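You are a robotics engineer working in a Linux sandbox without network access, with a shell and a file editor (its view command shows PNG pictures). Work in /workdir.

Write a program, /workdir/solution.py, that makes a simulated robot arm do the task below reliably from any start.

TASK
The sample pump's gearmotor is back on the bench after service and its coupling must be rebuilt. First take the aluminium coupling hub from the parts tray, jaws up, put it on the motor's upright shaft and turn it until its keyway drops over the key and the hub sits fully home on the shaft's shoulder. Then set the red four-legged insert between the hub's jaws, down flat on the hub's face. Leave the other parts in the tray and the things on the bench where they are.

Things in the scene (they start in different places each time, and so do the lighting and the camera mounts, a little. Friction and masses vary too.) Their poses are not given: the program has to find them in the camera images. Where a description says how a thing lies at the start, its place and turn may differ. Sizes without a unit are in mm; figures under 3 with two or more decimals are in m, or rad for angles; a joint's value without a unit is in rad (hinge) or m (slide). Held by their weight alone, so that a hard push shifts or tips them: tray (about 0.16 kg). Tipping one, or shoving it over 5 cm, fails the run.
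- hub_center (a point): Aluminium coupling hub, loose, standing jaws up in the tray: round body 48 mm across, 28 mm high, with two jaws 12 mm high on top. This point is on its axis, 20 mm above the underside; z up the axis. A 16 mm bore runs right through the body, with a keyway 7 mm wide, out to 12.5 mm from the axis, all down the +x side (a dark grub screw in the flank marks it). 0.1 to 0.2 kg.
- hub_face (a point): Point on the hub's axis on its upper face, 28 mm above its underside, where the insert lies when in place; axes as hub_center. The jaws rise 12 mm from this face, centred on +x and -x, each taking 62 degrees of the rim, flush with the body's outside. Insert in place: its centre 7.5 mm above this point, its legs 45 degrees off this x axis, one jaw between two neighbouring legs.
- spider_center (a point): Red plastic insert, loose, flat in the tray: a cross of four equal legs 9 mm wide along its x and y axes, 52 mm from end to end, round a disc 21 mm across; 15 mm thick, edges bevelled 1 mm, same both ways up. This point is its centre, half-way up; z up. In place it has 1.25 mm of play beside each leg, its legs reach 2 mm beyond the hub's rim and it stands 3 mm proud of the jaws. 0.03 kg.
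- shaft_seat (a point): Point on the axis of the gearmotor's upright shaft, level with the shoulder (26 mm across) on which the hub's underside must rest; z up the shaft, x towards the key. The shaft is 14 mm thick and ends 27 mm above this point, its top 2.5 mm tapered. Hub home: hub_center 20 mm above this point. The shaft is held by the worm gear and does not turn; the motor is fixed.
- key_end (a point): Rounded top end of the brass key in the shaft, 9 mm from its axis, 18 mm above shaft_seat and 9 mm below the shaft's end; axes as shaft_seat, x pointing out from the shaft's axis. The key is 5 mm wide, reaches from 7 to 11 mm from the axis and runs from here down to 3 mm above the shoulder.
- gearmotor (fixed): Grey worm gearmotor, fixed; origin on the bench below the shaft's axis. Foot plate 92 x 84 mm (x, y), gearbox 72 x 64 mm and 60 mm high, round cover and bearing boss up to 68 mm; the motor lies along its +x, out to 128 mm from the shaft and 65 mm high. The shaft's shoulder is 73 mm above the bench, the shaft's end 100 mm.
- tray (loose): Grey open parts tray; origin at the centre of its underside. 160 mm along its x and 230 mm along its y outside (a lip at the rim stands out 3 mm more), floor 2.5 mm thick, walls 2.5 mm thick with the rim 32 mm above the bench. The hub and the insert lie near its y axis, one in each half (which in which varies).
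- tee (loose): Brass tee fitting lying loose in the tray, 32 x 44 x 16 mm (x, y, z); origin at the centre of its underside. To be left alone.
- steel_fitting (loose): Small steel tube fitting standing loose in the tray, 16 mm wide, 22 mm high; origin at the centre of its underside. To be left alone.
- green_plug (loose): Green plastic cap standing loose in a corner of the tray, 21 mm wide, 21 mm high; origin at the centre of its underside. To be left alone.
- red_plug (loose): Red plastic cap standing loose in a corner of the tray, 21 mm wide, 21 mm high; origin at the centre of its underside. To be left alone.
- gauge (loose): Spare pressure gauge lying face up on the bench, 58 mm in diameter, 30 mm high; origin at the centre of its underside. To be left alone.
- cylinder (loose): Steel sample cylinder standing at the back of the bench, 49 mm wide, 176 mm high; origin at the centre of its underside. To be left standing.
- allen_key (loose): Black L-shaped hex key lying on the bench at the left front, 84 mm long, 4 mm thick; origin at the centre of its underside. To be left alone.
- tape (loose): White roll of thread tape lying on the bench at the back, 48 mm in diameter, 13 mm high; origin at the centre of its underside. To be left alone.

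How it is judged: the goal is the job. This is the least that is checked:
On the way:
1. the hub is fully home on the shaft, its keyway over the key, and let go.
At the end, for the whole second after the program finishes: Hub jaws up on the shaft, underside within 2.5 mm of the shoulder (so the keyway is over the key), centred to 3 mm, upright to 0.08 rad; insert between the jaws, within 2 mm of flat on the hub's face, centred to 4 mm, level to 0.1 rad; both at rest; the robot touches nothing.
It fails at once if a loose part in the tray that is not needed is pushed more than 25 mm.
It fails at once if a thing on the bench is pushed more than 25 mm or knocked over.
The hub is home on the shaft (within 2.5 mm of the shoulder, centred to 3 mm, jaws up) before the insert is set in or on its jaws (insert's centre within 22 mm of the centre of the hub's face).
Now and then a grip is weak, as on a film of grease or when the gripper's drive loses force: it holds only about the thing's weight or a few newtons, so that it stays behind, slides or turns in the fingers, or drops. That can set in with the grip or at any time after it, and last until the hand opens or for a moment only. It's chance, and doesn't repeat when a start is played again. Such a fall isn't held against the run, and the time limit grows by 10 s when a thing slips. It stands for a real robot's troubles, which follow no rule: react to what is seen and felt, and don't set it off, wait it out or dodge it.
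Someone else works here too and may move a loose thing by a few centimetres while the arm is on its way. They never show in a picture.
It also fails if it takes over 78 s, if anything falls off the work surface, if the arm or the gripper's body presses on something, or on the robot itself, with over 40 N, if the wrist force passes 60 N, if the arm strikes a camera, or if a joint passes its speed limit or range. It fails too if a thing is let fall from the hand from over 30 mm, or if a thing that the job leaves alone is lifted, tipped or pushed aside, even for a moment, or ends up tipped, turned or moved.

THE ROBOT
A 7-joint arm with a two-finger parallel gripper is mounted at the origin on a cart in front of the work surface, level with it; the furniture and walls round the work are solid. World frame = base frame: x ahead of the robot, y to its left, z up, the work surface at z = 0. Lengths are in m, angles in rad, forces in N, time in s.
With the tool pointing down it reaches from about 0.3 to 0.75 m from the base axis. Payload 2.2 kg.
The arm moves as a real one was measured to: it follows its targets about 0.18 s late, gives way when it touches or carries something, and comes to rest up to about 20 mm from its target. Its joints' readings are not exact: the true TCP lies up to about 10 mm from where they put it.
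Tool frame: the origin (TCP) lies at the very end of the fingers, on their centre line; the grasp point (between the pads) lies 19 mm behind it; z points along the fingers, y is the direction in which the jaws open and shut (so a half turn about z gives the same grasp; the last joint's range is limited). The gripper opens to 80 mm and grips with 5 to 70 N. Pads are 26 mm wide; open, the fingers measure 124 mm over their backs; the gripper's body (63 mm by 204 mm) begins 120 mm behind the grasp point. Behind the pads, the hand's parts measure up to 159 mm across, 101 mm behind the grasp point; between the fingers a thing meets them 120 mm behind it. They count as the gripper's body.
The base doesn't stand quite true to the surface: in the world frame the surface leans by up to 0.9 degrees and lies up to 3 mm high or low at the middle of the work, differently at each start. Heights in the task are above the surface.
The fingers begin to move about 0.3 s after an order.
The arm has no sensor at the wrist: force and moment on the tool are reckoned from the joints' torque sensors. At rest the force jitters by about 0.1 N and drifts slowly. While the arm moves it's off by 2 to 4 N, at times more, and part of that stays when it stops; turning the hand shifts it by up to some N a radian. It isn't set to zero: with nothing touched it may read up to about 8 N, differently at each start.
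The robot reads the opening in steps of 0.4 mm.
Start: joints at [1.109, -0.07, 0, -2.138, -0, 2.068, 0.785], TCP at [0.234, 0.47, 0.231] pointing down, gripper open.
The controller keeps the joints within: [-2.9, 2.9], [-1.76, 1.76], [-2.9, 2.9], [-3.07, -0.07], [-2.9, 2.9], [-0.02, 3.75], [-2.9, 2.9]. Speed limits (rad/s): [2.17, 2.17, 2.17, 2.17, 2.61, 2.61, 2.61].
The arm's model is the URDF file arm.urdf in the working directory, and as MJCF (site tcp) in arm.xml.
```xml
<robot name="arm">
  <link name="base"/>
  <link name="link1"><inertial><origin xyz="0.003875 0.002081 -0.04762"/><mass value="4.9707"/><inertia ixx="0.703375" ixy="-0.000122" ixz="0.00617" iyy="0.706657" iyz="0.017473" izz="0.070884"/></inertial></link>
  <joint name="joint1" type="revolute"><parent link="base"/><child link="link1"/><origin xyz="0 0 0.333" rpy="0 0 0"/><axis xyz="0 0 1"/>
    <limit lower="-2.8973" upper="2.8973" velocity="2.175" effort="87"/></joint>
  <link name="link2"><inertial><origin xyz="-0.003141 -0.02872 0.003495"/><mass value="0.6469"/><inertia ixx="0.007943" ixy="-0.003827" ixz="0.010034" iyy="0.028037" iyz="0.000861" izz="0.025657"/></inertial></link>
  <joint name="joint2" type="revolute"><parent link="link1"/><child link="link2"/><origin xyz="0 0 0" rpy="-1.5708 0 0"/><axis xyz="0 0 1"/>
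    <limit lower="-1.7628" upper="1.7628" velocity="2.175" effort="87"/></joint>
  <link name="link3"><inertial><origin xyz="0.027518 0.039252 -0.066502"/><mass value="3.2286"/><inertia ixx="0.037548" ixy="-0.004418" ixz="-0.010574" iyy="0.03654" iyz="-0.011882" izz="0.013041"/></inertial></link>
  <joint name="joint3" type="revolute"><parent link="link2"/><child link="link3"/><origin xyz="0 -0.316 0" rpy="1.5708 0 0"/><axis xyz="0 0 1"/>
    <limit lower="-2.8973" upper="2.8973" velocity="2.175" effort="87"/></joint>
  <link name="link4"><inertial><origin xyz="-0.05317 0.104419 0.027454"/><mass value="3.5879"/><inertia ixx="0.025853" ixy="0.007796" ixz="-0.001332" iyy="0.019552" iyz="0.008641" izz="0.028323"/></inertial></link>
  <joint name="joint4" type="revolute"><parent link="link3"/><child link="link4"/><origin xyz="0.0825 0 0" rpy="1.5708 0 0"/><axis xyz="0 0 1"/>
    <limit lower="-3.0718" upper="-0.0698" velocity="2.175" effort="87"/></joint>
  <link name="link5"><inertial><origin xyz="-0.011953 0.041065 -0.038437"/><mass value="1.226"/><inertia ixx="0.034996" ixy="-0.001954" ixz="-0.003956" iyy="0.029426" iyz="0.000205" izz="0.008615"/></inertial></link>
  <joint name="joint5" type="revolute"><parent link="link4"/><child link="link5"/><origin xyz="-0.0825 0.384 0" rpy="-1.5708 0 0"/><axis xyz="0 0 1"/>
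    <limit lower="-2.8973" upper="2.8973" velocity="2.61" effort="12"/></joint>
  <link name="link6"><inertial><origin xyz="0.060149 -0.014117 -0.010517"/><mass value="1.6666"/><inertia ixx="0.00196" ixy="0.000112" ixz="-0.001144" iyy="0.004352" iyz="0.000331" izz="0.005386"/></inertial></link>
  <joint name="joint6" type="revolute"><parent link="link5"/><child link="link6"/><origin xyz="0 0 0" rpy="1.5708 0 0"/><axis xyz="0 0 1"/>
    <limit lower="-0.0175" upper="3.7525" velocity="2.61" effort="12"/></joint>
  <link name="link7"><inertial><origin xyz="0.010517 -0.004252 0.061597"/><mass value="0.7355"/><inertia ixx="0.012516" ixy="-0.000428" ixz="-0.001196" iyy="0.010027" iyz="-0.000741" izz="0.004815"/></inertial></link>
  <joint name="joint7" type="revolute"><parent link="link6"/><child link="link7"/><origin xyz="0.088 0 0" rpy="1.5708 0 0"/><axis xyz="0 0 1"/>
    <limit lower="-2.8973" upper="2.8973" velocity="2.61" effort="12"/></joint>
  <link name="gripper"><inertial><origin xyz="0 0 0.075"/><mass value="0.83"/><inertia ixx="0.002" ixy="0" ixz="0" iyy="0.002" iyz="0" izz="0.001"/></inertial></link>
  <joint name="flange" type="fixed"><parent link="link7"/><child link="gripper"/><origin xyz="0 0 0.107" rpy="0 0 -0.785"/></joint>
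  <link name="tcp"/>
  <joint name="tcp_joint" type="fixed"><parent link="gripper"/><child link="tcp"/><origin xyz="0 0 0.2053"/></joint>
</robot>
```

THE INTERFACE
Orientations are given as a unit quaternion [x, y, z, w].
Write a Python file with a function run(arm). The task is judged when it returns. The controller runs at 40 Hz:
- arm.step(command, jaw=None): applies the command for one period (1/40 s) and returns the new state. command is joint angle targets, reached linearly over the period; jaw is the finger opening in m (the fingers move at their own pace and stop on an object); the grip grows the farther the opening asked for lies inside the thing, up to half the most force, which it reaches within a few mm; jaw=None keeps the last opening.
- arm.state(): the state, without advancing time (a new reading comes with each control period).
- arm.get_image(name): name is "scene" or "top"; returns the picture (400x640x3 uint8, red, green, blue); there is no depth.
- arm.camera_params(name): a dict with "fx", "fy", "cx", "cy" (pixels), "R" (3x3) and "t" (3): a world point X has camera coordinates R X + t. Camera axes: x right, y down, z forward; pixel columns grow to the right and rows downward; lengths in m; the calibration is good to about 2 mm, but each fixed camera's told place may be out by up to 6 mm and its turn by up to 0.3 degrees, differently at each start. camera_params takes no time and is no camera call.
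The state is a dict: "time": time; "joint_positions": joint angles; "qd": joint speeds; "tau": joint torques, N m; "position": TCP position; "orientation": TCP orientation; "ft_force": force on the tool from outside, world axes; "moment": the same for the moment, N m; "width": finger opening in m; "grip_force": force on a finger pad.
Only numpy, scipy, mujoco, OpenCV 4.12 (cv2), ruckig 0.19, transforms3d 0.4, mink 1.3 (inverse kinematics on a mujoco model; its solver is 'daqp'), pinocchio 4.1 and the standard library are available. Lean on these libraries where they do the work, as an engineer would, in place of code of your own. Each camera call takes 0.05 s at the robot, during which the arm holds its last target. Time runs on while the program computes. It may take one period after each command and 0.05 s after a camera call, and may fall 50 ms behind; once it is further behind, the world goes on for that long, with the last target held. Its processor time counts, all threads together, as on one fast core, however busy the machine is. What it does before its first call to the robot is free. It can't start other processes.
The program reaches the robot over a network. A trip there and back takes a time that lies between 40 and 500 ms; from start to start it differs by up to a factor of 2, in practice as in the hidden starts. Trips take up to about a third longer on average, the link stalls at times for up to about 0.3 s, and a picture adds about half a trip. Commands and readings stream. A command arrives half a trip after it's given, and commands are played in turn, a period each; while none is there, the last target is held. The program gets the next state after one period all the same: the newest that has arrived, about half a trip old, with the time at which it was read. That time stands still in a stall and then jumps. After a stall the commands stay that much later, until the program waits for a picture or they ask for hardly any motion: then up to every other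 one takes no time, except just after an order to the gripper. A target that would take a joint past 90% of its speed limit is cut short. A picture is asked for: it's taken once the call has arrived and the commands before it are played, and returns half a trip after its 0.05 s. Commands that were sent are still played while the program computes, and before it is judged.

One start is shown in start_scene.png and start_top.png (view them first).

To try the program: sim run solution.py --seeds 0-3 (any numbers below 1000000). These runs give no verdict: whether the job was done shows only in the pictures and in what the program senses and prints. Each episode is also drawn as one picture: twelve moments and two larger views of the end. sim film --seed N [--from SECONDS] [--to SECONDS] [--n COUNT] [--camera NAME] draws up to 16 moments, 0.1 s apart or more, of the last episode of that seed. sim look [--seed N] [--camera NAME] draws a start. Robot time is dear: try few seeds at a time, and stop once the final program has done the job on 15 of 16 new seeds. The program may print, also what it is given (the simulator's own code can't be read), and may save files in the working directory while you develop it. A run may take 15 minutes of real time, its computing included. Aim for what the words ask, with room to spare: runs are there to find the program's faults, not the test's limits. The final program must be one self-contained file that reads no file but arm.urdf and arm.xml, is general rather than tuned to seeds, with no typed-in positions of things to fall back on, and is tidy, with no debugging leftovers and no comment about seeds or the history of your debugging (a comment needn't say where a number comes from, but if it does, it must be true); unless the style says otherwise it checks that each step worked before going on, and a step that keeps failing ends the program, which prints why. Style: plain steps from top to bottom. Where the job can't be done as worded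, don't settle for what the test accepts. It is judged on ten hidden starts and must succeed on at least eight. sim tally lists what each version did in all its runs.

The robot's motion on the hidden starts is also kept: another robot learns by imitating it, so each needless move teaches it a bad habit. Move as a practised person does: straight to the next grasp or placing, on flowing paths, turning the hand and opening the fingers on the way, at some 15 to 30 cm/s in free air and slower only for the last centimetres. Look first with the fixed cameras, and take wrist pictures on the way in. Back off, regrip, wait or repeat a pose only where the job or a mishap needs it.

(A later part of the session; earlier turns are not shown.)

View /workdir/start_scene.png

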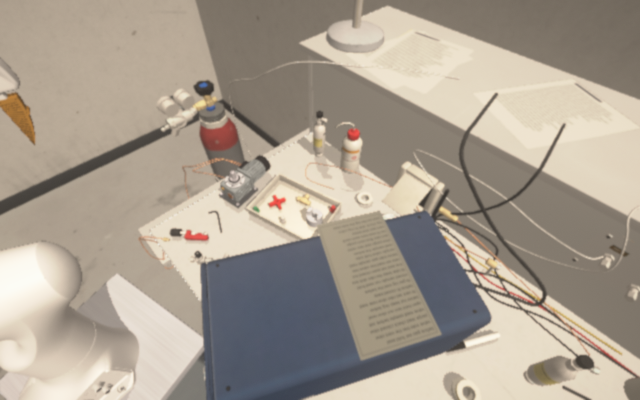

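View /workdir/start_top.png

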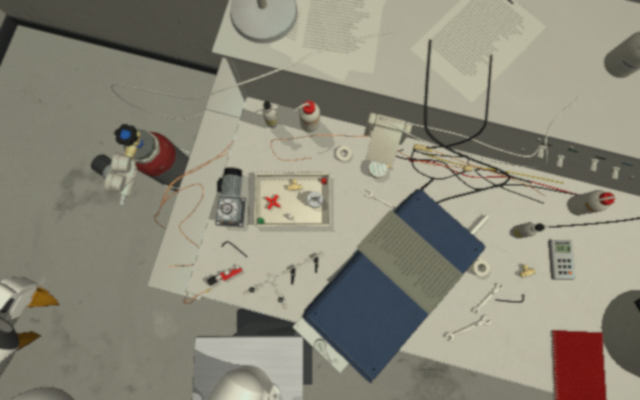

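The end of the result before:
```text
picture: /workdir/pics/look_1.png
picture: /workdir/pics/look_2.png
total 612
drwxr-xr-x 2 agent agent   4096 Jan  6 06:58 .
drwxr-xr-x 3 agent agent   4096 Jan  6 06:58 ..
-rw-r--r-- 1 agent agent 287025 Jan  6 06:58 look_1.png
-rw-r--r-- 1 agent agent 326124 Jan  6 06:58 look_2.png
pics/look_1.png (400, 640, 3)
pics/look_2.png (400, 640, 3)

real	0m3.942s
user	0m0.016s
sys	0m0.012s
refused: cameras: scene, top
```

```bash
cd /workdir; mkdir -p data dev; cat > dev/grab.py <<'E'
import numpy as np, pickle, time, os
def run(arm):
    s=arm.state(); print(s)
    d={'s':s,'cam':{n:arm.camera_params(n) for n in('scene','top')},'im':{'scene':[],'top':[]}}
    print(d['cam'])
    for k in range(2):
        for n in('scene','top'):
            d['im'][n].append(arm.get_image(n)); print(arm.state()['time'])
    i=0
    while os.path.exists(f'/workdir/data/g{i}.pkl'): i+=1
    pickle.dump(d,open(f'/workdir/data/g{i}.pkl','wb'))
    print(i,os.getcwd())
E
time sim run dev/grab.py --seeds 0-3; ls data pics
```

```text
seed 0: ran (1.74 s)
  peaks (forces smoothed over 0.04 s; joint_speed as a share of its limit): {'wrist_N': 0.04, 'joint_speed': 0.0}
  printed:
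    {'time': 0.0, 'joint_positions': array([ 1.10897497e+00, -6.53988846e-02,  4.77502625e-05, -2.13845534e+00,
           -2.92814102e-07,  2.06789438e+00,  7.85047270e-01]), 'qd': array([-0.00177814, -0.00120641, -0.0014107 , -0.0010009 ,  0.00077799,
            0.00234245,  0.00030387]), 'tau': array([  0.59096409, -31.45120268,   0.51679597,  24.15643123,
             0.89309943,   1.8939669 ,  -0.20531908]), 'position': array([0.23361751, 0.46943126, 0.22841634]), 'orientation': array([ 0.85016743,  0.52650611, -0.00219337,  0.00136047]), 'ft_force': array([ 2.75717675,  3.42493011, -5.61719065]), 'moment': array([ 0.39343733, -0.694761  , -0.23294198]), 'grip_force': 0.0, 'width': 0.080608}
    {'scene': {'fx': 302.48421256021265, 'fy': 302.48421256021265, 'cx': 319.78123567796325, 'cy': 203.10658553215688, 'R': array([[ 0.46679159, -0.88386357, -0.02984646],
           [-0.70105318, -0.34924991, -0.6217306 ],
           [ 0.53910115,  0.31114257, -0.78266228]]), 't': array([-0.46053045,  0.37701559,  0.66294707])}, 'top': {'fx': 447.7179745196338, 'fy': 447.7179745196338, 'cx': 320.0875464951708, 'cy': 187.35194927294555, 'R': array([[ 0.00257698, -0.9999792 , -0.00591236],
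           [-0.98172043, -0.00140465, -0.19032349],
           [ 0.19031123,  0.00629475, -0.98170363]]), 't': array([-0.19098628,  0.60777562,  1.28427861])}}
    0.0917
    0.2083
    0.3167
    0.425
    1 /workdir
seed 1: ran (1.76 s)
  peaks (forces smoothed over 0.04 s; joint_speed as a share of its limit): {'wrist_N': 0.05, 'joint_speed': 0.0}
  printed:
    {'time': 0.0, 'joint_positions': array([ 1.10900534e+00, -6.53694995e-02,  5.67675791e-06, -2.13847896e+00,
            8.39441643e-06,  2.06797344e+00,  7.84987452e-01]), 'qd': array([-0.00162606, -0.0005537 ,  0.00157881,  0.00109632,  0.00073341,
            0.00134183,  0.00102505]), 'tau': array([  0.99677882, -28.93734449,   0.95534983,  25.10635274,
             0.58732734,   3.37053576,  -0.23395804]), 'position': array([0.23362607, 0.46943997, 0.22839683]), 'orientation': array([ 0.85015586,  0.52652485, -0.00218507,  0.00134913]), 'ft_force': array([-0.00781095, -4.60148144, -1.48452586]), 'moment': array([-0.20869215,  0.07001515, -0.25354507]), 'grip_force': 0.0, 'width': 0.080608}
    {'scene': {'fx': 302.48421256021265, 'fy': 302.48421256021265, 'cx': 319.78123567796325, 'cy': 203.10658553215688, 'R': array([[ 0.48236802, -0.87592171, -0.009069  ],
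           [-0.68712782, -0.37193781, -0.62411347],
           [ 0.54330144,  0.30728394, -0.78128108]]), 't': array([-0.46401172,  0.39772983,  0.64421828])}, 'top': {'fx': 447.7179745196338, 'fy': 447.7179745196338, 'cx': 320.0875464951708, 'cy': 187.35194927294555, 'R': array([[-0.01900323, -0.9998087 ,  0.00463078],
           [-0.98786071,  0.01806152, -0.1542887 ],
           [ 0.15417555, -0.00750655, -0.98801496]]), 't': array([-0.19559135,  0.57972611,  1.29592296])}}
    0.1
    0.2083
    0.325
    0.4417
    0 /workdir
seed 2: ran (1.74 s)
  peaks (forces smoothed over 0.04 s; joint_speed as a share of its limit): {'wrist_N': 0.03, 'joint_speed': 0.0}
  printed:
    {'time': 0.0, 'joint_positions': array([ 1.10904595e+00, -6.53702393e-02,  2.52959381e-05, -2.13845974e+00,
           -2.45476881e-05,  2.06800109e+00,  7.85007644e-01]), 'qd': array([ 1.00772988e-03,  1.21754452e-03,  1.18901383e-03, -8.56656282e-04,
            1.04516164e-03,  1.31537302e-05,  2.04379779e-04]), 'tau': array([ 1.97110086e-02, -3.14008061e+01, -2.52744516e-02,  2.56270798e+01,
            1.98527277e-01,  2.98678244e+00, -5.24370805e-02]), 'position': array([0.23361232, 0.46946568, 0.2284085 ]), 'orientation': array([ 0.85014123,  0.52654859, -0.00215683,  0.00134952]), 'ft_force': array([-0.22290446, -0.65469605, -5.17617191]), 'moment': array([ 0.23677002,  0.34068326, -0.05644787]), 'grip_force': 0.0, 'width': 0.080608}
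    {'scene': {'fx': 302.48421256021265, 'fy': 302.48421256021265, 'cx': 319.78123567796325, 'cy': 203.10658553215688, 'R': array([[ 0.48251074, -0.87585649, -0.00766785],
           [-0.68472388, -0.37172739, -0.62687476],
           [ 0.54620197,  0.30772417, -0.77908231]]), 't': array([-0.47331116,  0.36474224,  0.66471195])}, 'top': {'fx': 447.7179745196338, 'fy': 447.7179745196338, 'cx': 320.0875464951708, 'cy': 187.35194927294555, 'R': array([[-0.02894227, -0.99940644, -0.01868468],
           [-0.98165991,  0.03194213, -0.18794554],
           [ 0.18843081,  0.01290243, -0.98200171]]), 't': array([-0.18358314,  0.59790508,  1.31016167])}}
    0.0917
    0.2
    0.3167
    0.425
    2 /workdir
seed 3: ran (1.92 s)
  peaks (forces smoothed over 0.04 s; joint_speed as a share of its limit): {'wrist_N': 0.03, 'joint_speed': 0.0}
  printed:
    {'time': 0.0, 'joint_positions': array([ 1.10901682e+00, -6.53748436e-02, -5.08654781e-06, -2.13846228e+00,
            4.92226133e-05,  2.06796018e+00,  7.85017150e-01]), 'qd': array([ 2.71014670e-04,  1.01864226e-03, -8.03414421e-05, -1.11377727e-03,
           -2.66527463e-05, -9.40370805e-04,  3.08442234e-04]), 'tau': array([ 1.11623119e+00, -2.77757746e+01,  1.05524811e+00,  2.16670672e+01,
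            7.24820282e-01,  2.00081243e+00, -1.75800394e-02]), 'position': array([0.23361872, 0.46944754, 0.22840621]), 'orientation': array([ 0.85016864,  0.52650423, -0.00219094,  0.00133132]), 'ft_force': array([2.02288935, 0.87920784, 1.92208726]), 'moment': array([ 0.1152516 , -0.18202913, -0.05293146]), 'grip_force': 0.0, 'width': 0.080608}
    {'scene': {'fx': 302.48421256021265, 'fy': 302.48421256021265, 'cx': 319.78123567796325, 'cy': 203.10658553215688, 'R': array([[ 0.52815509, -0.8488565 ,  0.02224505],
           [-0.64574938, -0.41851857, -0.63863131],
           [ 0.5514163 ,  0.32293165, -0.76919127]]), 't': array([-0.47415469,  0.35243609,  0.65747384])}, 'top': {'fx': 447.7179745196338, 'fy': 447.7179745196338, 'cx': 320.0875464951708, 'cy': 187.35194927294555, 'R': array([[-0.0122168 , -0.99988102, -0.00941783],
           [-0.98207654,  0.01376983, -0.18797891],
           [ 0.18808622,  0.00695253, -0.98212791]]), 't': array([-0.194226  ,  0.59043115,  1.29976911])}}
    0.1167
    0.275
    0.425
    0.5833
    3 /workdir
4 run
data:
g0.pkl
g1.pkl
g2.pkl
g3.pkl

pics:
look_1.png
look_2.png

real	0m6.047s
user	0m0.024s
sys	0m0.004s
```

```bash
cd /workdir; mkdir -p looks; for s in $(seq 0 23); do for c in scene top; do f=$(sim look --seed $s --camera $c | awk '{print $2}'); mv $f looks/${s}_$c.png; done; done; python -c "
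import cv2,numpy as np
for n,(x,y) in dict(scene=(280,200),top=(275,205)).items():
    T=[]
    for s in range(12):
        im=cv2.imread(f'looks/{s}_{n}.png'); c=im[y-65:y+65,x-90:x+90]
        T.append(cv2.resize(c,None,fx=3,fy=3,interpolation=cv2.INTER_CUBIC))
    cv2.imwrite(f'/tmp/{n}.png',np.vstack([np.hstack(T[i:i+3]) for i in range(0,12,3)]))
"; sim tally
```

View /tmp/scene.png

View /tmp/top.png

```text
version 1, dev/grab.py: 4 runs, on seeds 0-3; peak wrist force 0 N, highest fall 0 mm, largest shift of a thing to be left alone 0 mm
The program as it stands hasn't run.
```

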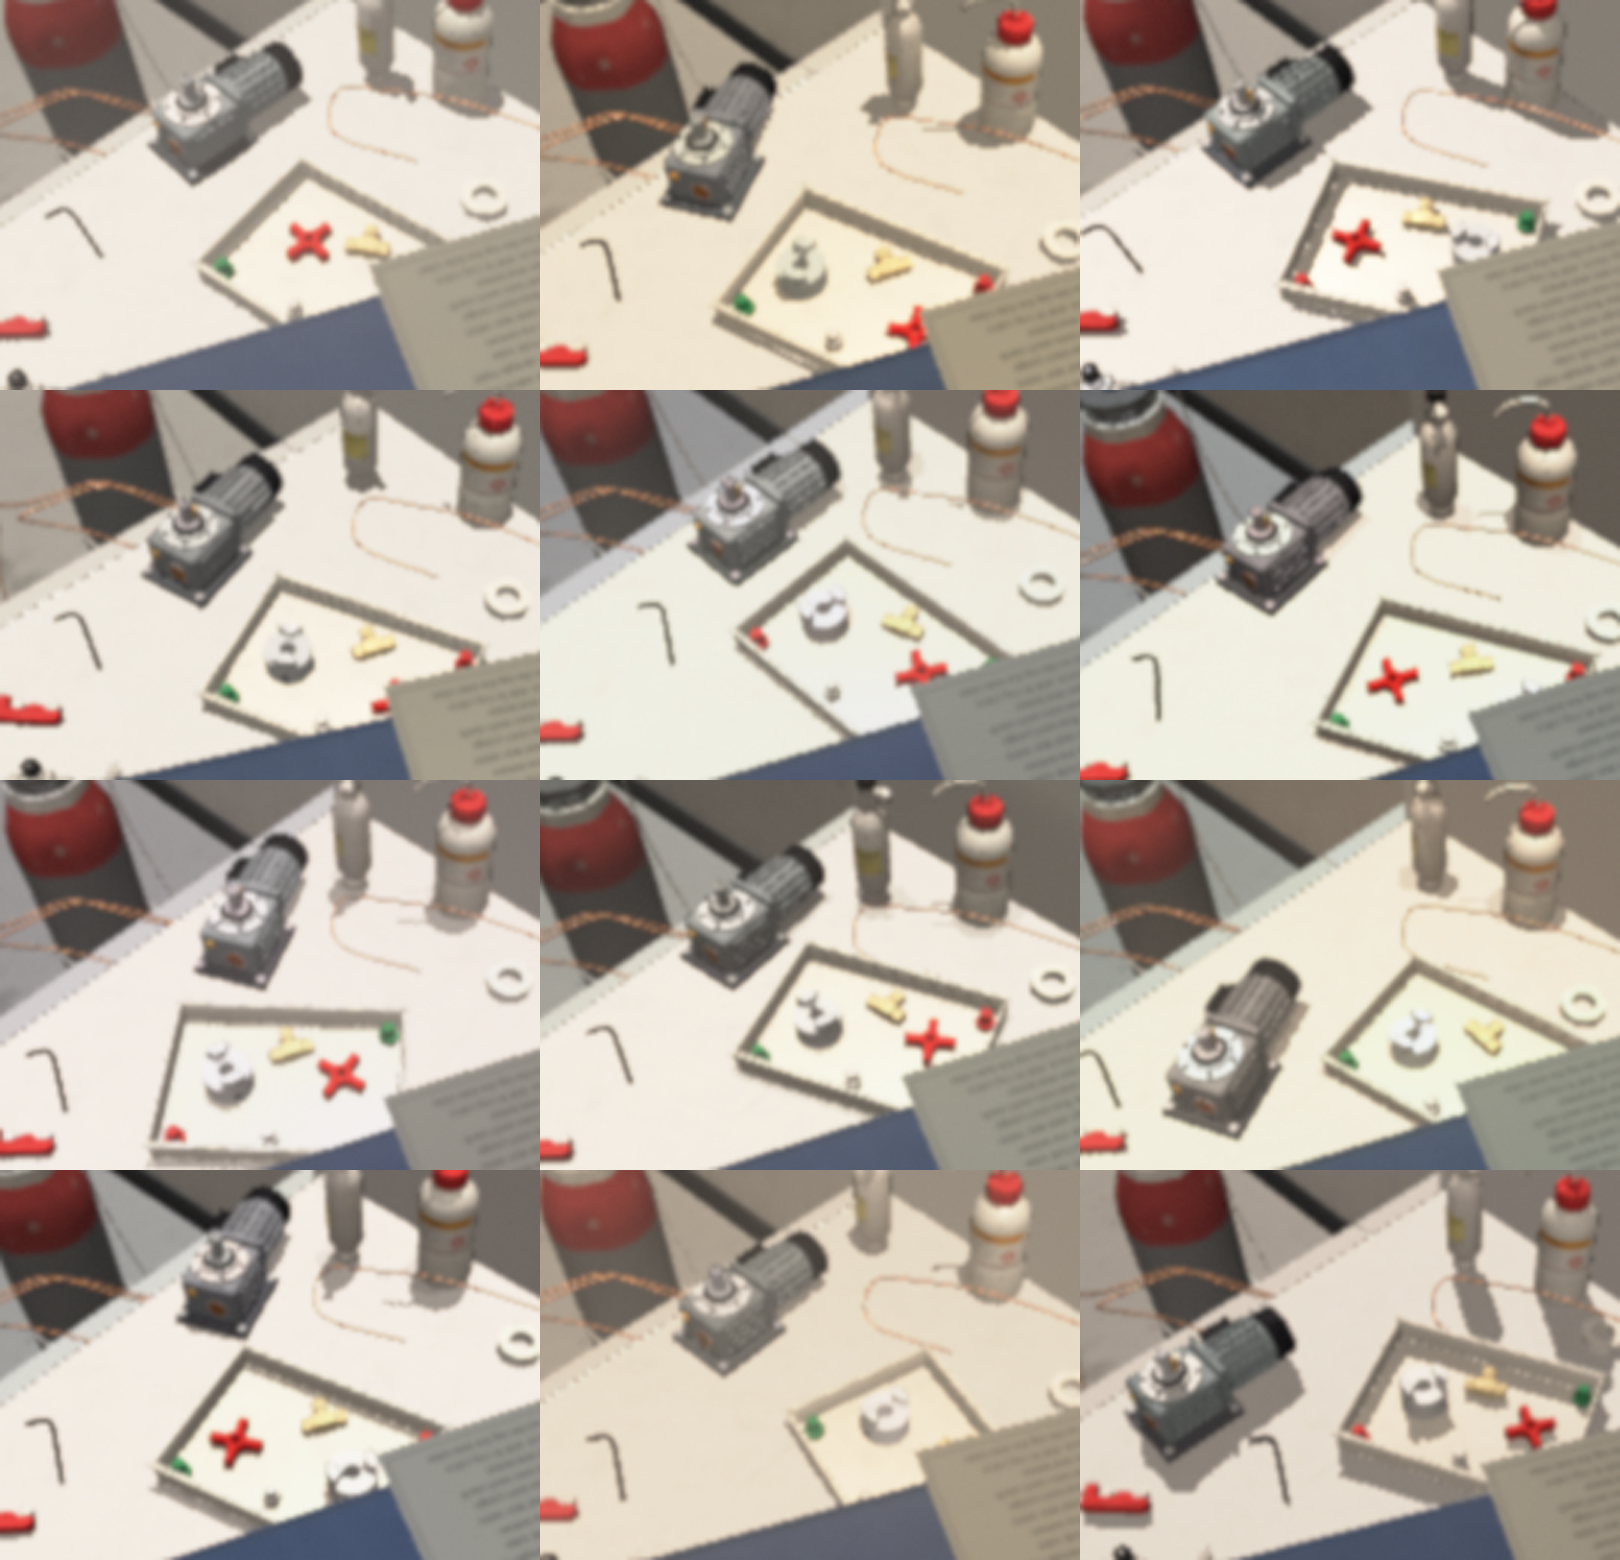

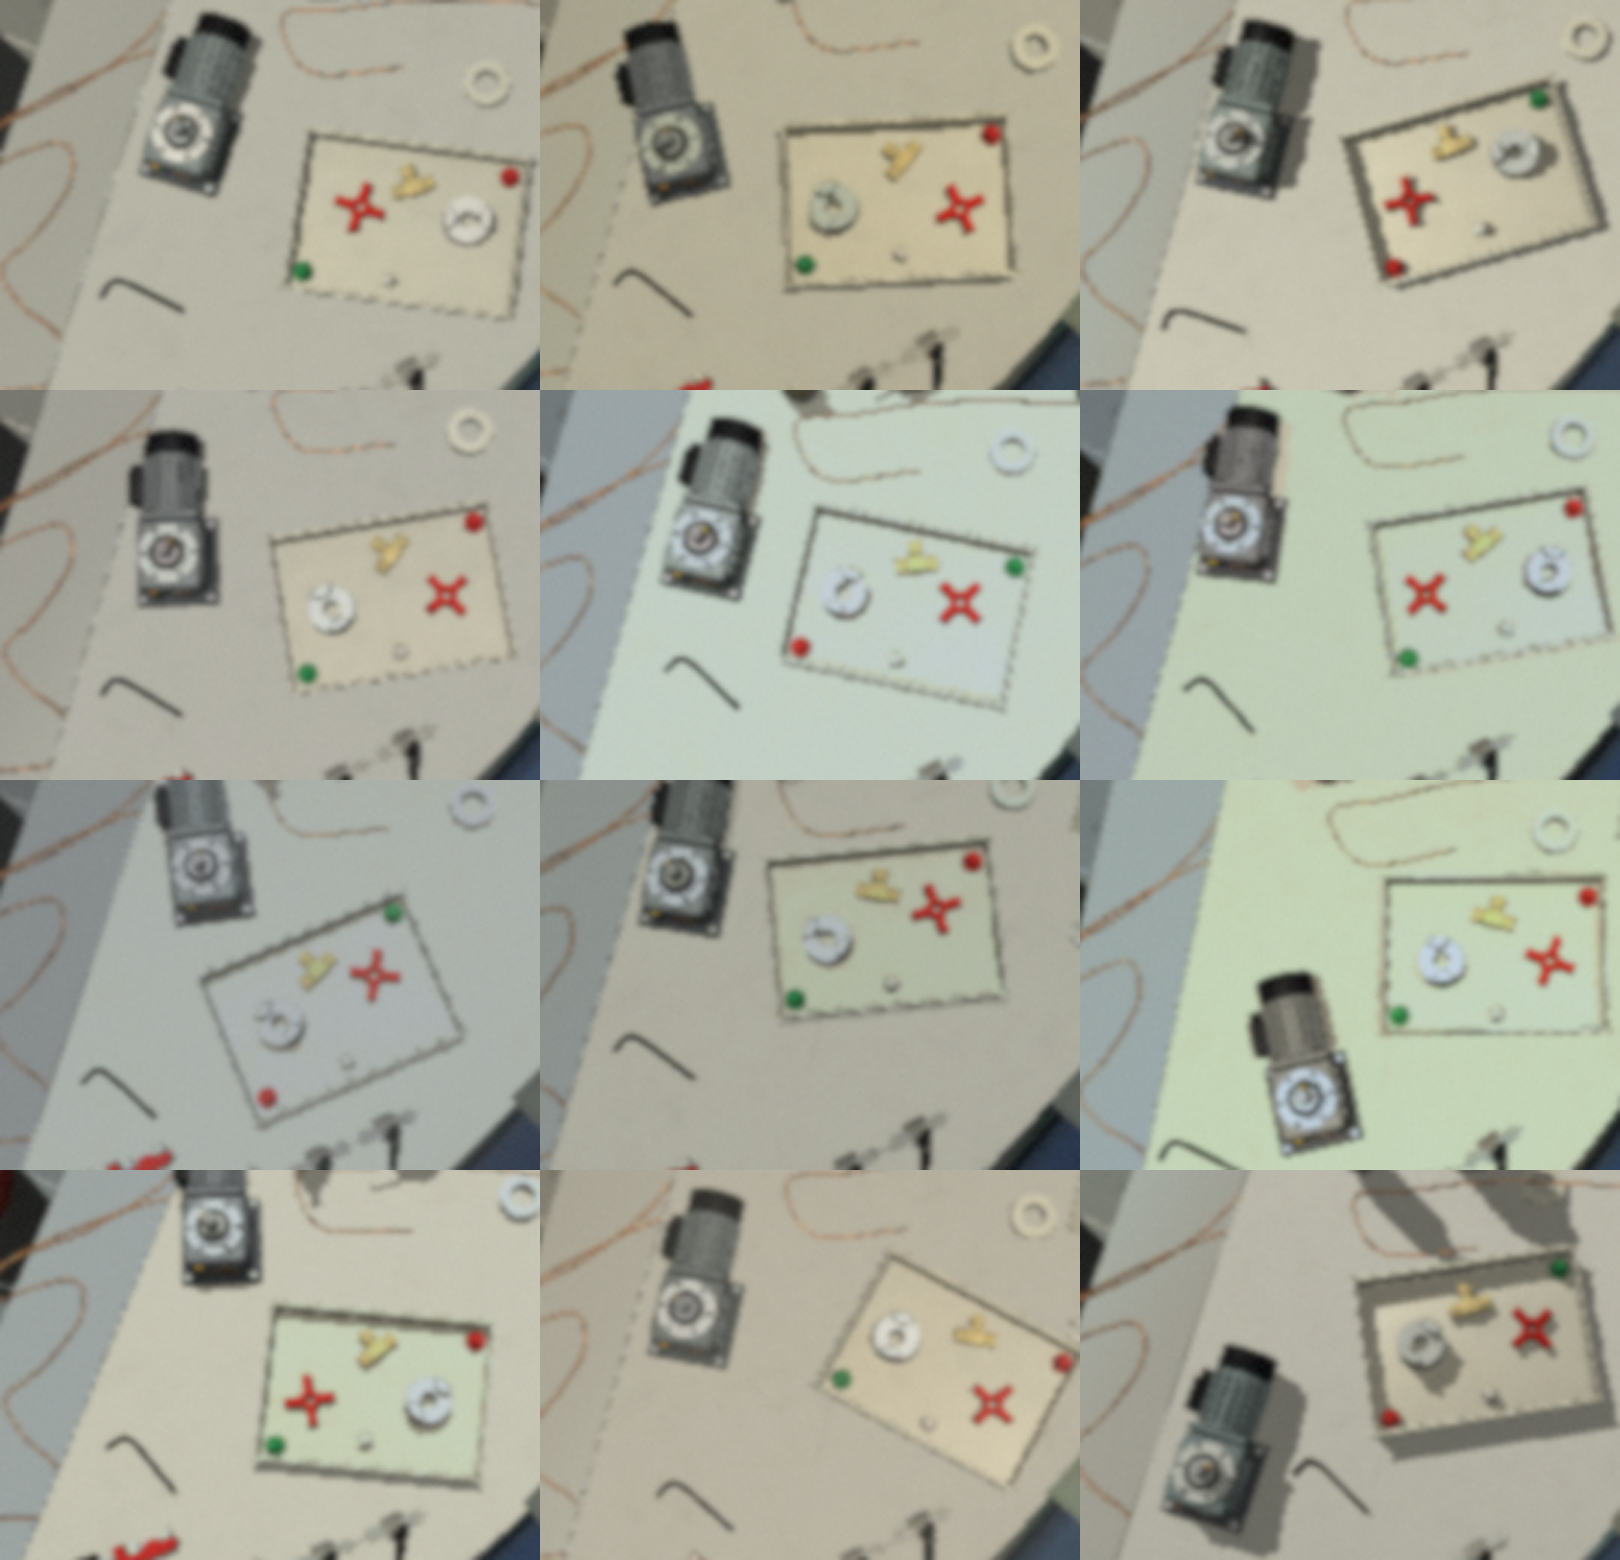

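```bash
cd /workdir; cat > dev/v.py <<'E'
import pickle,cv2,numpy as np
def rect(im,c,cen,z,half=0.06,res=0.00025,interp=cv2.INTER_CUBIC):
    n=int(2*half/res); g=(np.arange(n)-n/2)*res
    X=cen[0]-g[:,None]+0*g[None]; Y=cen[1]-g[None]+0*g[:,None]
    P=np.stack([X,Y,0*X+z],-1)@c['R'].T+c['t']
    return cv2.remap(im,(c['fx']*P[...,0]/P[...,2]+c['cx']).astype('f'),(c['fy']*P[...,1]/P[...,2]+c['cy']).astype('f'),interp)
def ray(c,u,v):
    return -c['R'].T@c['t'], c['R'].T@np.array([(u-c['cx'])/c['fx'],(v-c['cy'])/c['fy'],1])
def onz(c,u,v,z):
    o,d=ray(c,u,v); return o+d*(z-o[2])/d[2]
def tri(c1,p1,c2,p2):
    o1,d1=ray(c1,*p1);o2,d2=ray(c2,*p2)
    s=np.linalg.lstsq(np.c_[d1,-d2],o2-o1,rcond=None)[0]
    return (o1+s[0]*d1+o2+s[1]*d2)/2, np.linalg.norm(o1+s[0]*d1-o2-s[1]*d2)
def proj(c,P):
    P=np.asarray(P)@c['R'].T+c['t']; return np.stack([c['fx']*P[...,0]/P[...,2]+c['cx'],c['fy']*P[...,1]/P[...,2]+c['cy']],-1)
E
cd dev; python -c "
from v import *
d=pickle.load(open('../data/g1.pkl','rb'))
for n in ('scene','top'):
    c=d['cam'][n]; print(-c['R'].T@c['t'])
    a,b=[x.astype(float) for x in d['im'][n]]; print('noise',(a-b).std((0,1))/2**.5,(a-b).mean())
    cv2.imwrite(f'/tmp/{n}.png',cv2.resize(d['im'][n][0][...,::-1],None,fx=2.5,fy=2.5,interpolation=cv2.INTER_CUBIC))
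"
```

View /tmp/scene.png

View /tmp/top.png

```text
[ 0.12188419 -0.48164448  0.73952059]
noise [0.46421134 0.47538756 0.48279121] 0.0008385416666666667
[ 0.35274527 -0.19821281  1.37532577]
noise [0.90797023 0.92283908 0.95349058] 0.0027213541666666666
```

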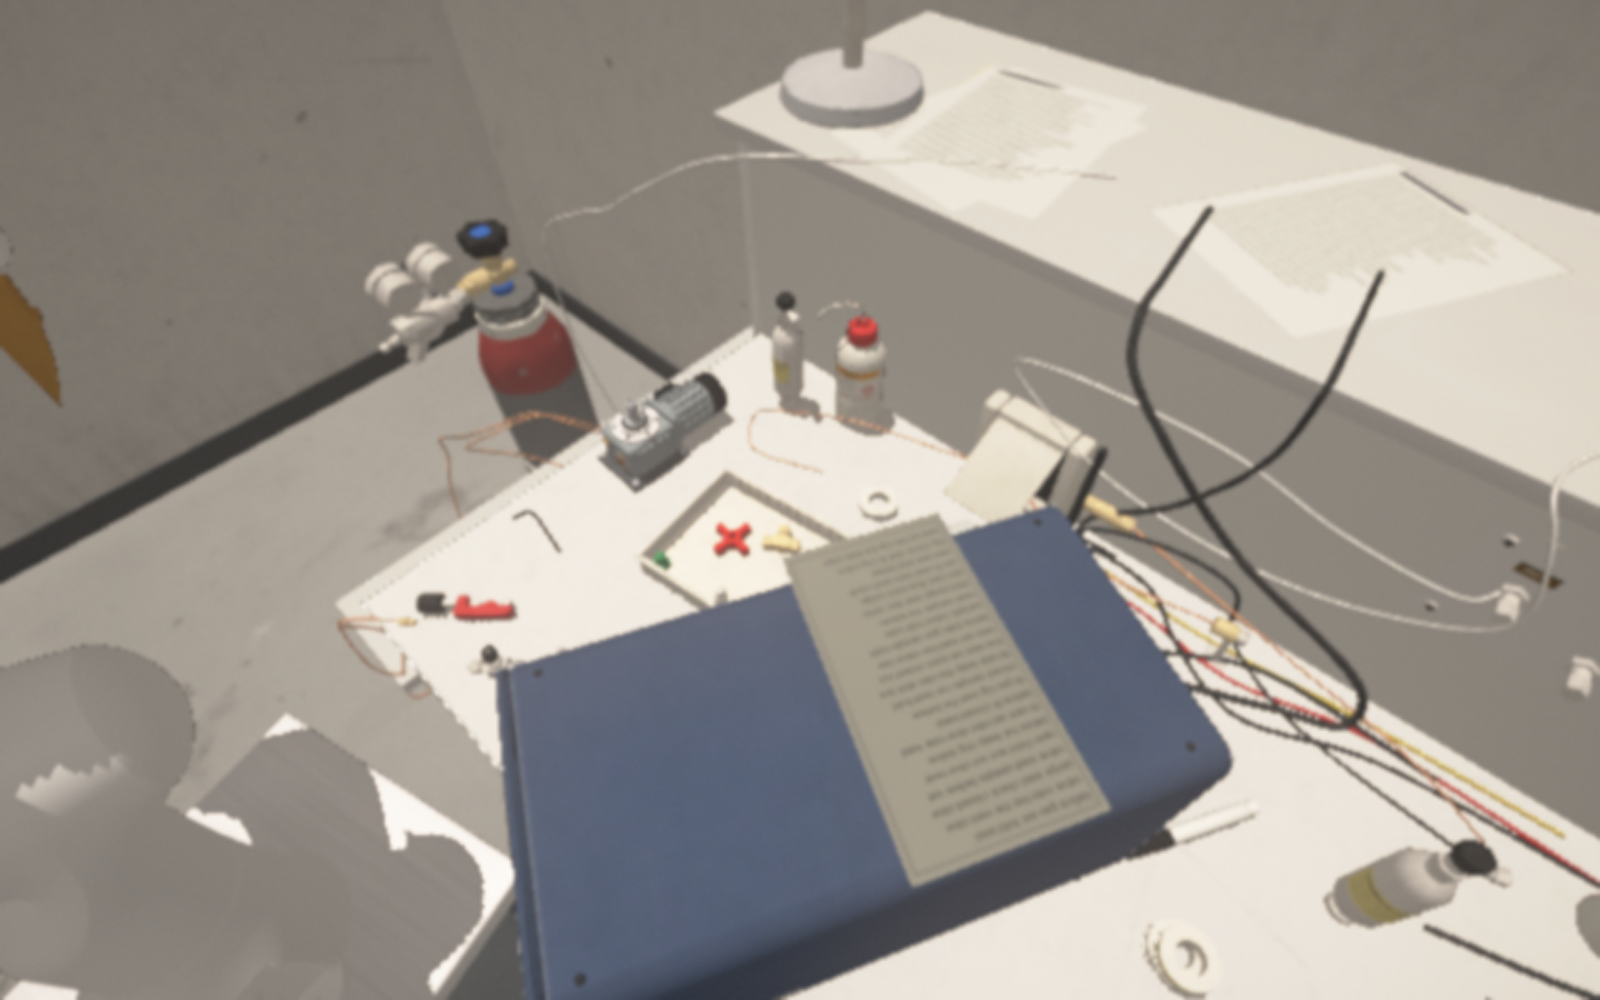

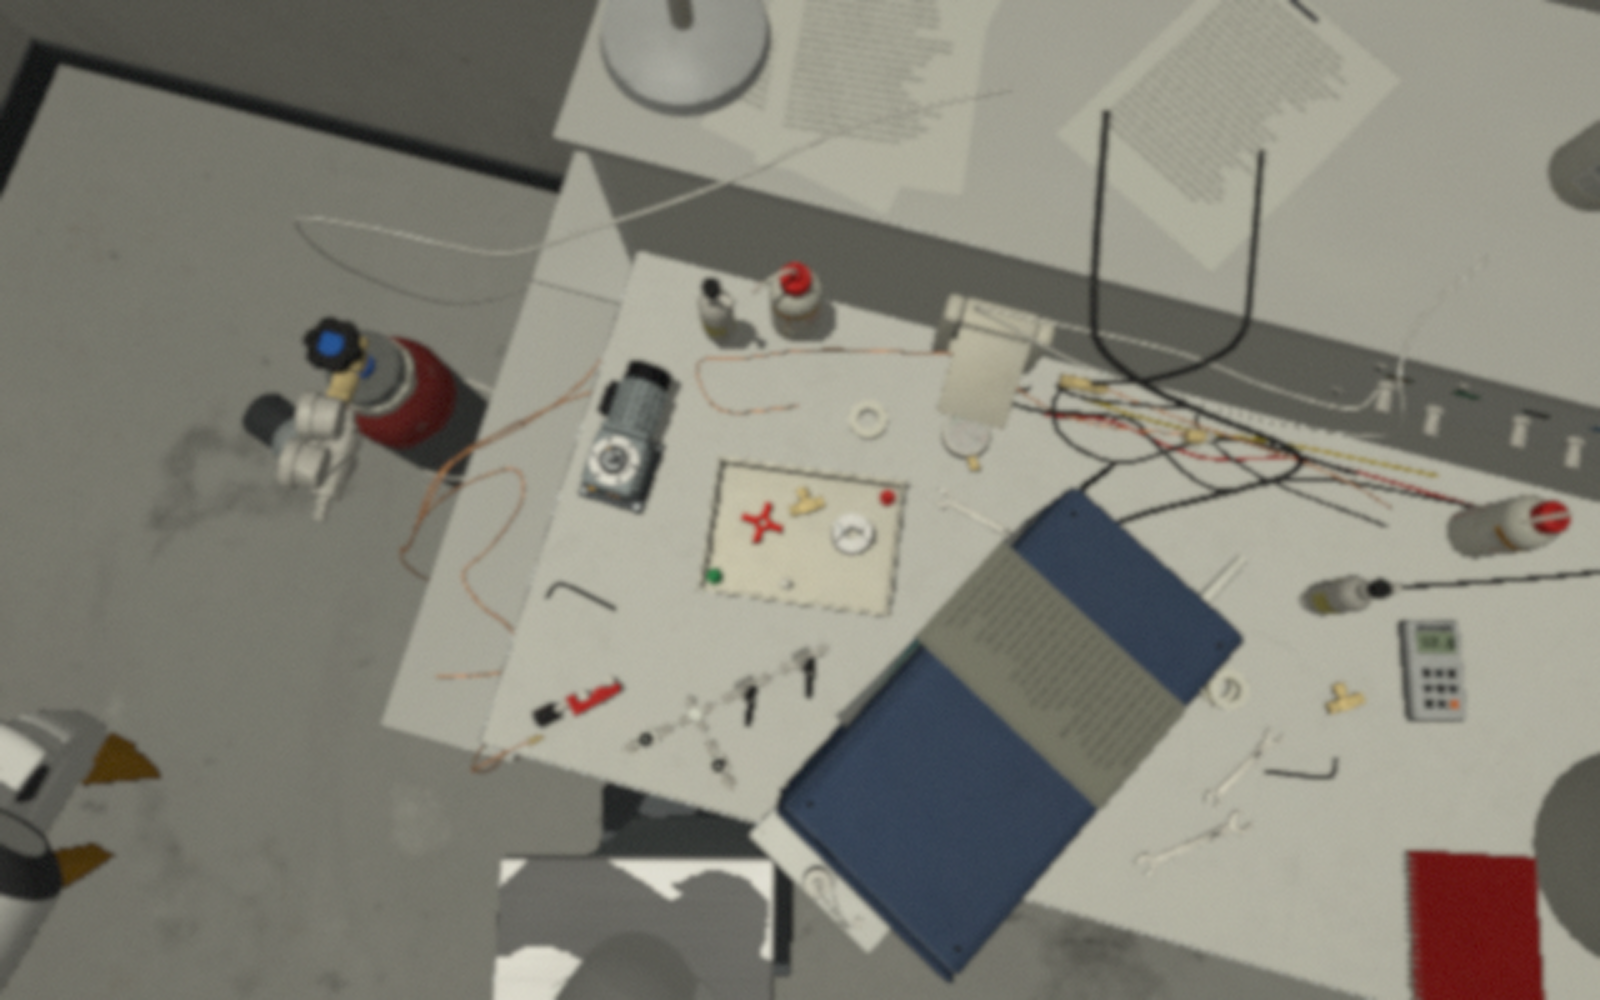

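```bash
cd /workdir/dev; python -c "
from v import *
np.set_printoptions(precision=4,suppress=True)
d=pickle.load(open('../data/g1.pkl','rb'));S,T=d['cam']['scene'],d['cam']['top']
for n,a,b in [('box1',(537,672),(809,803)),('box2',(1037,521),(1074,513)),('box3',(1190,746),(1221,645)),('box4',(580,979),(957,948)),('spider',(732,538),(763,523)),('green',(660,558),(714,576)),('tape',(878,500),(868,419)),('cyl',(785,300),(711,288)),('bottle',(862,325),(796,277)),('shaft',(633,408),(612,458)),('gas',(481,232),(330,343)),('shelf',(715,112),(553,135)),('tip',(60,404),(160,775)),('benchc',(755,328),(637,252)),('valve',(489,654),(645,739))]:
    f=lambda p:(np.array(p)+.5)/2.5-.5
    print(n,*tri(S,f(a),T,f(b)))
rows=[]
for i,(hub,sh) in enumerate([((0,0),(0,0))]*0): pass
"
cd ..; python -c "
import cv2,numpy as np
T=[]
for s in range(12,24):
    im=cv2.imread(f'looks/{s}_top.png'); c=im[130:275,185:375]
    T.append(cv2.resize(c,None,fx=3,fy=3,interpolation=cv2.INTER_CUBIC))
cv2.imwrite(f'/tmp/top.png',np.vstack([np.hstack(T[i:i+3]) for i in range(0,12,3)]))
"
```

View /tmp/top.png

```text
box1 [ 0.2414 -0.1986  0.2652] 0.0041371764217783364
box2 [ 0.524  -0.4651  0.261 ] 0.0010880533396821655
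box3 [ 0.3935 -0.6052  0.2574] 0.0003012201567504308
box4 [ 0.1103 -0.3375  0.26  ] 0.004416316629382154
spider [ 0.5482 -0.1416  0.0119] 0.0037536034581695083
green [ 0.4825 -0.0832  0.0169] 0.003283107678508597
tape [ 0.6811 -0.2723  0.0088] 0.002533979054590827
cyl [ 0.7937 -0.0875  0.1727] 0.001800367119893509
bottle [ 0.8143 -0.1831  0.1527] 0.002426678618263523
shaft [0.6132 0.031  0.0962] 0.0011647245309259408
gas [0.7203 0.3279 0.1978] 0.0028252502806353054
shelf [0.9018 0.061  0.3255] 0.0006436363415200286
tip [0.261  0.4445 0.2333] 0.007607398982945373
benchc [0.8961 0.0243 0.0206] 0.0075807080289040565
valve [ 0.2898 -0.0086  0.0447] 0.005355613859694425
```

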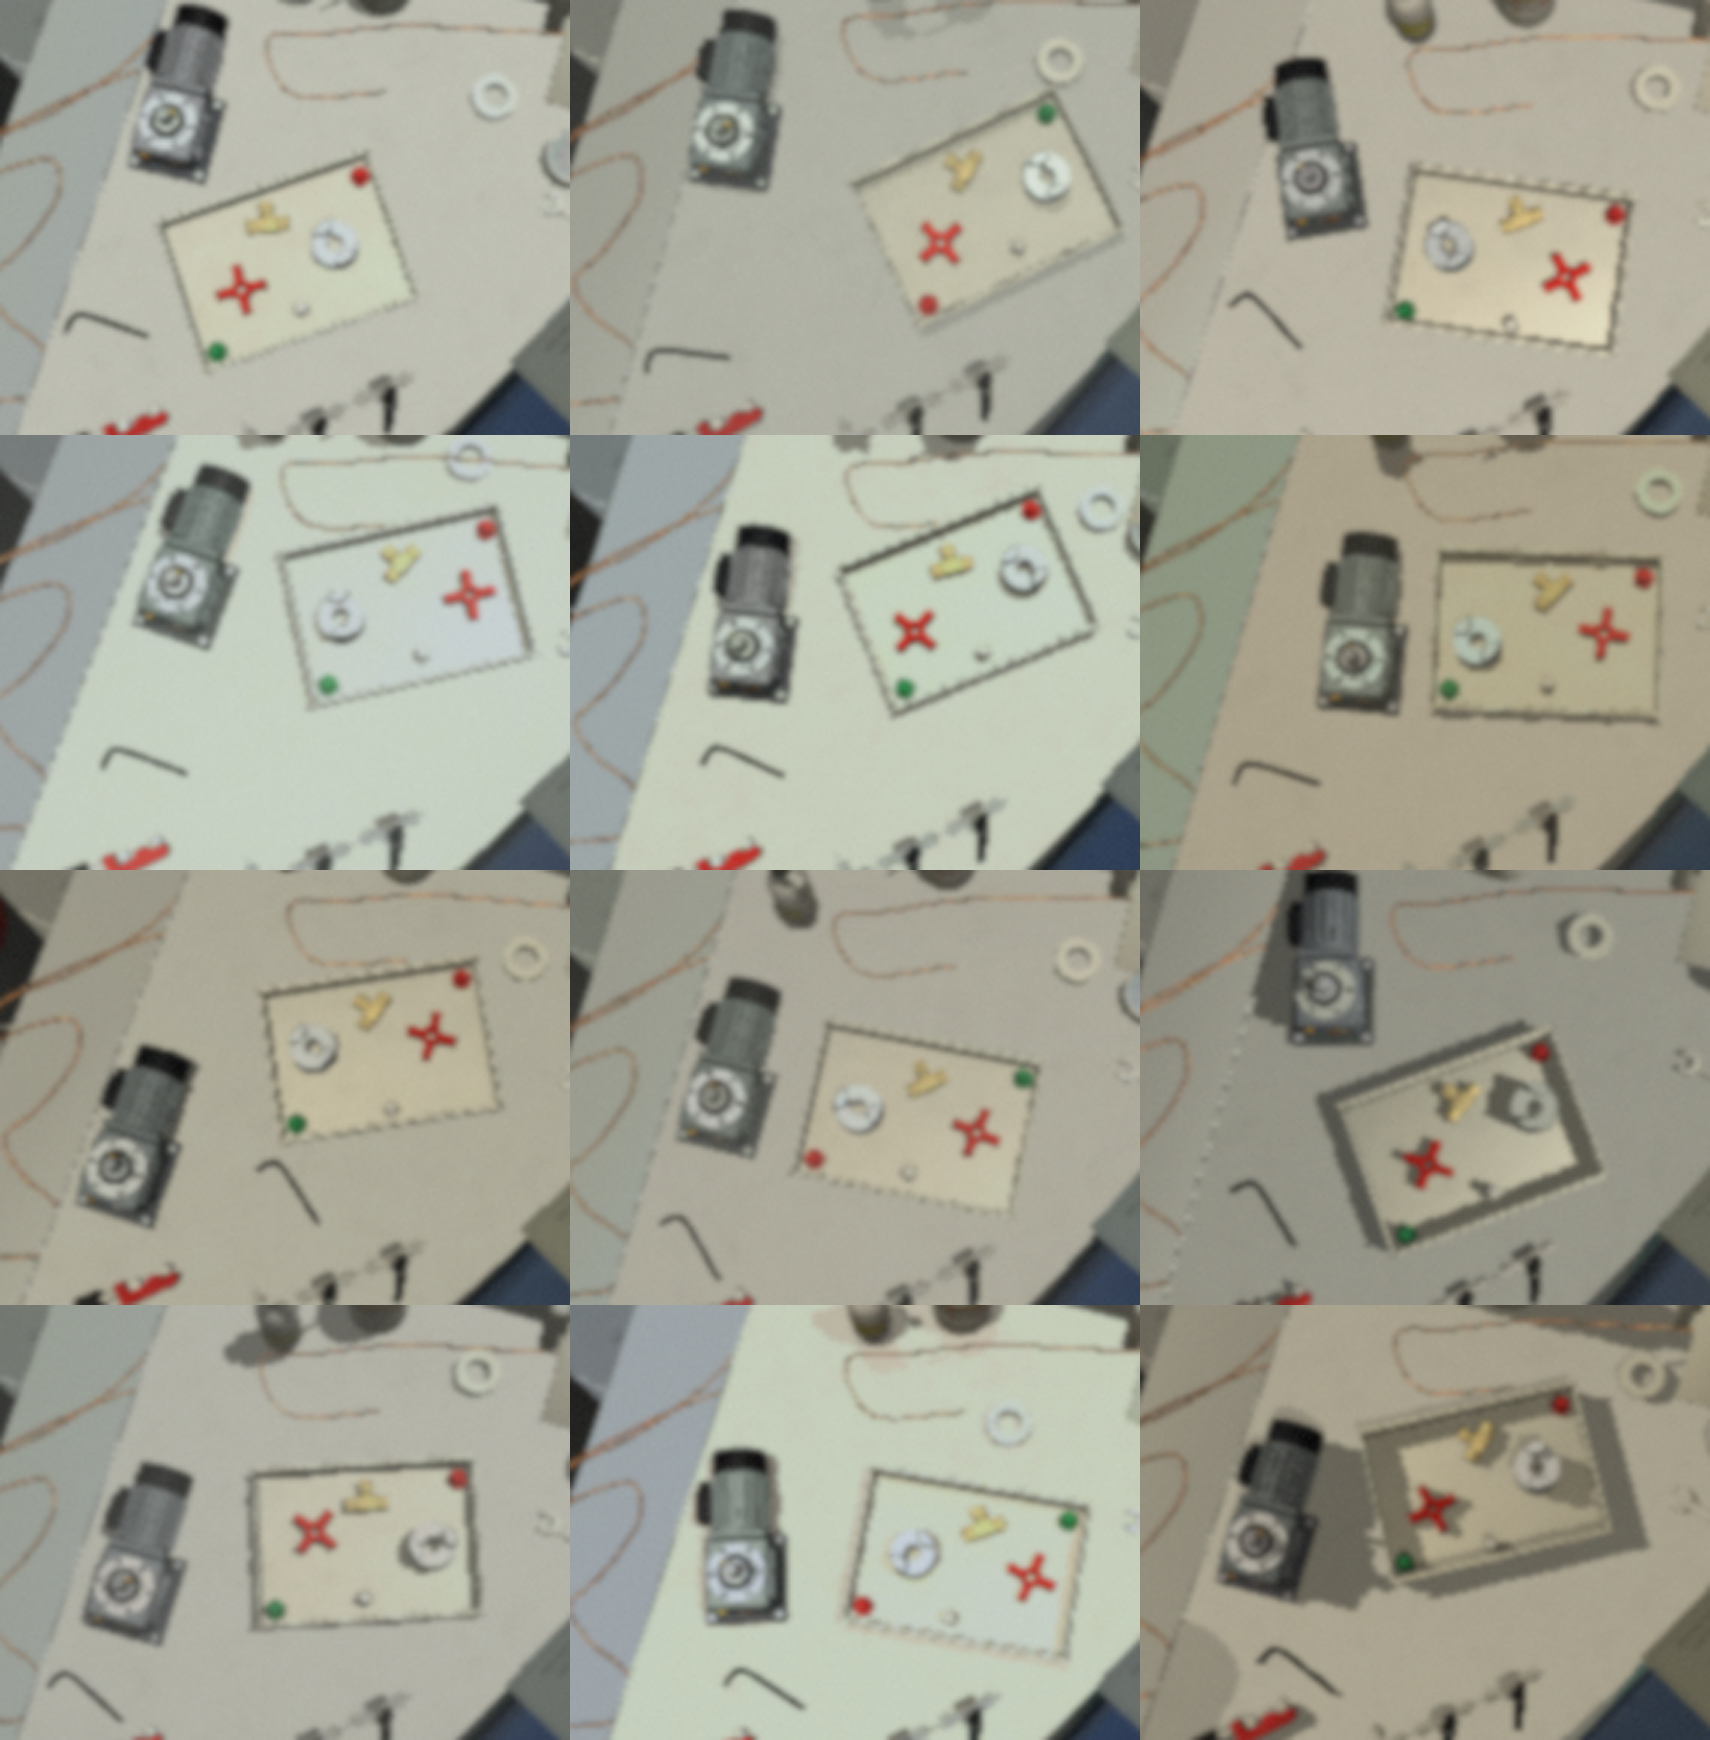

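```bash
cd /workdir; cat > dev/base.py <<'E'
import numpy as np, pickle, mujoco
from scipy.spatial.transform import Rotation as Rot
M=mujoco.MjModel.from_xml_path('/workdir/arm.xml'); D=mujoco.MjData(M)
def fk(q):
    D.qpos[:]=q; mujoco.mj_kinematics(M,D); mujoco.mj_comPos(M,D)
    J=np.zeros((6,7)); mujoco.mj_jacSite(M,D,J[:3],J[3:],0)
    return D.site_xpos[0].copy(),D.site_xmat[0].reshape(3,3).copy(),J
def down(yaw):
    c,s=np.cos(yaw),np.sin(yaw); return np.array([[c,s,0],[s,-c,0],[0,0,-1.]])
def ik(p,R,q):
    q=q.copy()
    for _ in range(20):
        p0,R0,J=fk(q); e=np.r_[p-p0,Rot.from_matrix(R@R0.T).as_rotvec(),-q[2]]
        q+=np.linalg.solve(np.vstack([J,np.eye(7)[2]]),e)
        if abs(e).max()<1e-5: break
    return q
class X:
    def __init__(s,arm):
        s.arm=arm; s.st=arm.state(); s.q=s.st['joint_positions'].copy(); s.p,R,_=fk(s.q); s.yaw=np.arctan2(R[1,0],R[0,0])
        s.log=[]; s.pics=[]; s.cam={n:arm.camera_params(n) for n in('scene','top')}; s.tag=''
    def step(s,jaw=None,add=0):
        s.q=ik(s.p,down(s.yaw),s.q); s.st=s.arm.step(s.q+add,jaw); s.log.append(dict(s.st,qc=s.q+add,pc=s.p.copy(),yawc=s.yaw,tag=s.tag))
    def move(s,p,yaw,T,jaw=None):
        p0,y0=s.p.copy(),s.yaw; n=int(T*40)
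        for i in range(1,n+1):
            u=i/n; u=u**3*(10-15*u+6*u*u); s.p=p0+u*(np.array(p)-p0); s.yaw=y0+u*(yaw-y0); s.step(jaw)
    def wait(s,T,jaw=None):
        for i in range(int(T*40)): s.step(jaw)
    def pic(s):
        s.pics.append(dict(scene=s.arm.get_image('scene'),top=s.arm.get_image('top'),st=s.arm.state()))
    def save(s,n): pickle.dump(dict(log=s.log,pics=s.pics,cam=s.cam),open(f'/workdir/data/{n}.pkl','wb'))
E
cat dev/base.py > dev/e1.py; cat >> dev/e1.py <<'E'
def run(arm):
    x=X(arm); print(x.yaw); x.pic()
    x.move([0.58,0.2,0.18],0.9,2); x.wait(.6); x.pic()
    x.move([0.613,0.031,0.135],0.9,1.2); x.wait(1); x.pic()
    x.tag='slow'
    for d in ([.015,0,0],[-.015,0,0],[0,.015,0],[0,-.015,0],[0,0,.015],[0,0,-.015]):
        for i in range(40): x.p=x.p+np.array(d)/40; x.step()
        x.wait(.3)
    x.tag=''
    x.move(x.p,0.2,1,jaw=0.048); x.wait(.6); x.pic()
    x.move(x.p,-0.65,1); x.wait(.6); x.pic()
    x.move([0.535,-0.13,0.12],0.9,1.5,jaw=0.08); x.wait(.6); x.pic()
    x.move([0.535,-0.19,0.10],0.9,.8); x.wait(.6); x.pic()
    x.move([0.535,-0.25,0.08],0.9,.8); x.wait(.6); x.pic()
    x.move([0.40,-0.05,0.30],0.9,1.5,jaw=0.0); x.wait(.6); x.pic()
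    x.save('e1')
E
sim run dev/e1.py --seeds 0; python -c "import matplotlib" 
```

```text
seed 0: ran (26.13 s)
  peaks (forces smoothed over 0.04 s; joint_speed as a share of its limit): {'wrist_N': 1.65, 'joint_speed': 0.84}
  printed:
    1.1089759713047138
seed 0 drawn, picture: /workdir/pics/film_5_0.png
1 run
Traceback (most recent call last):
  File "<string>", line 1, in <module>
    import matplotlib
ModuleNotFoundError: No module named 'matplotlib'
```

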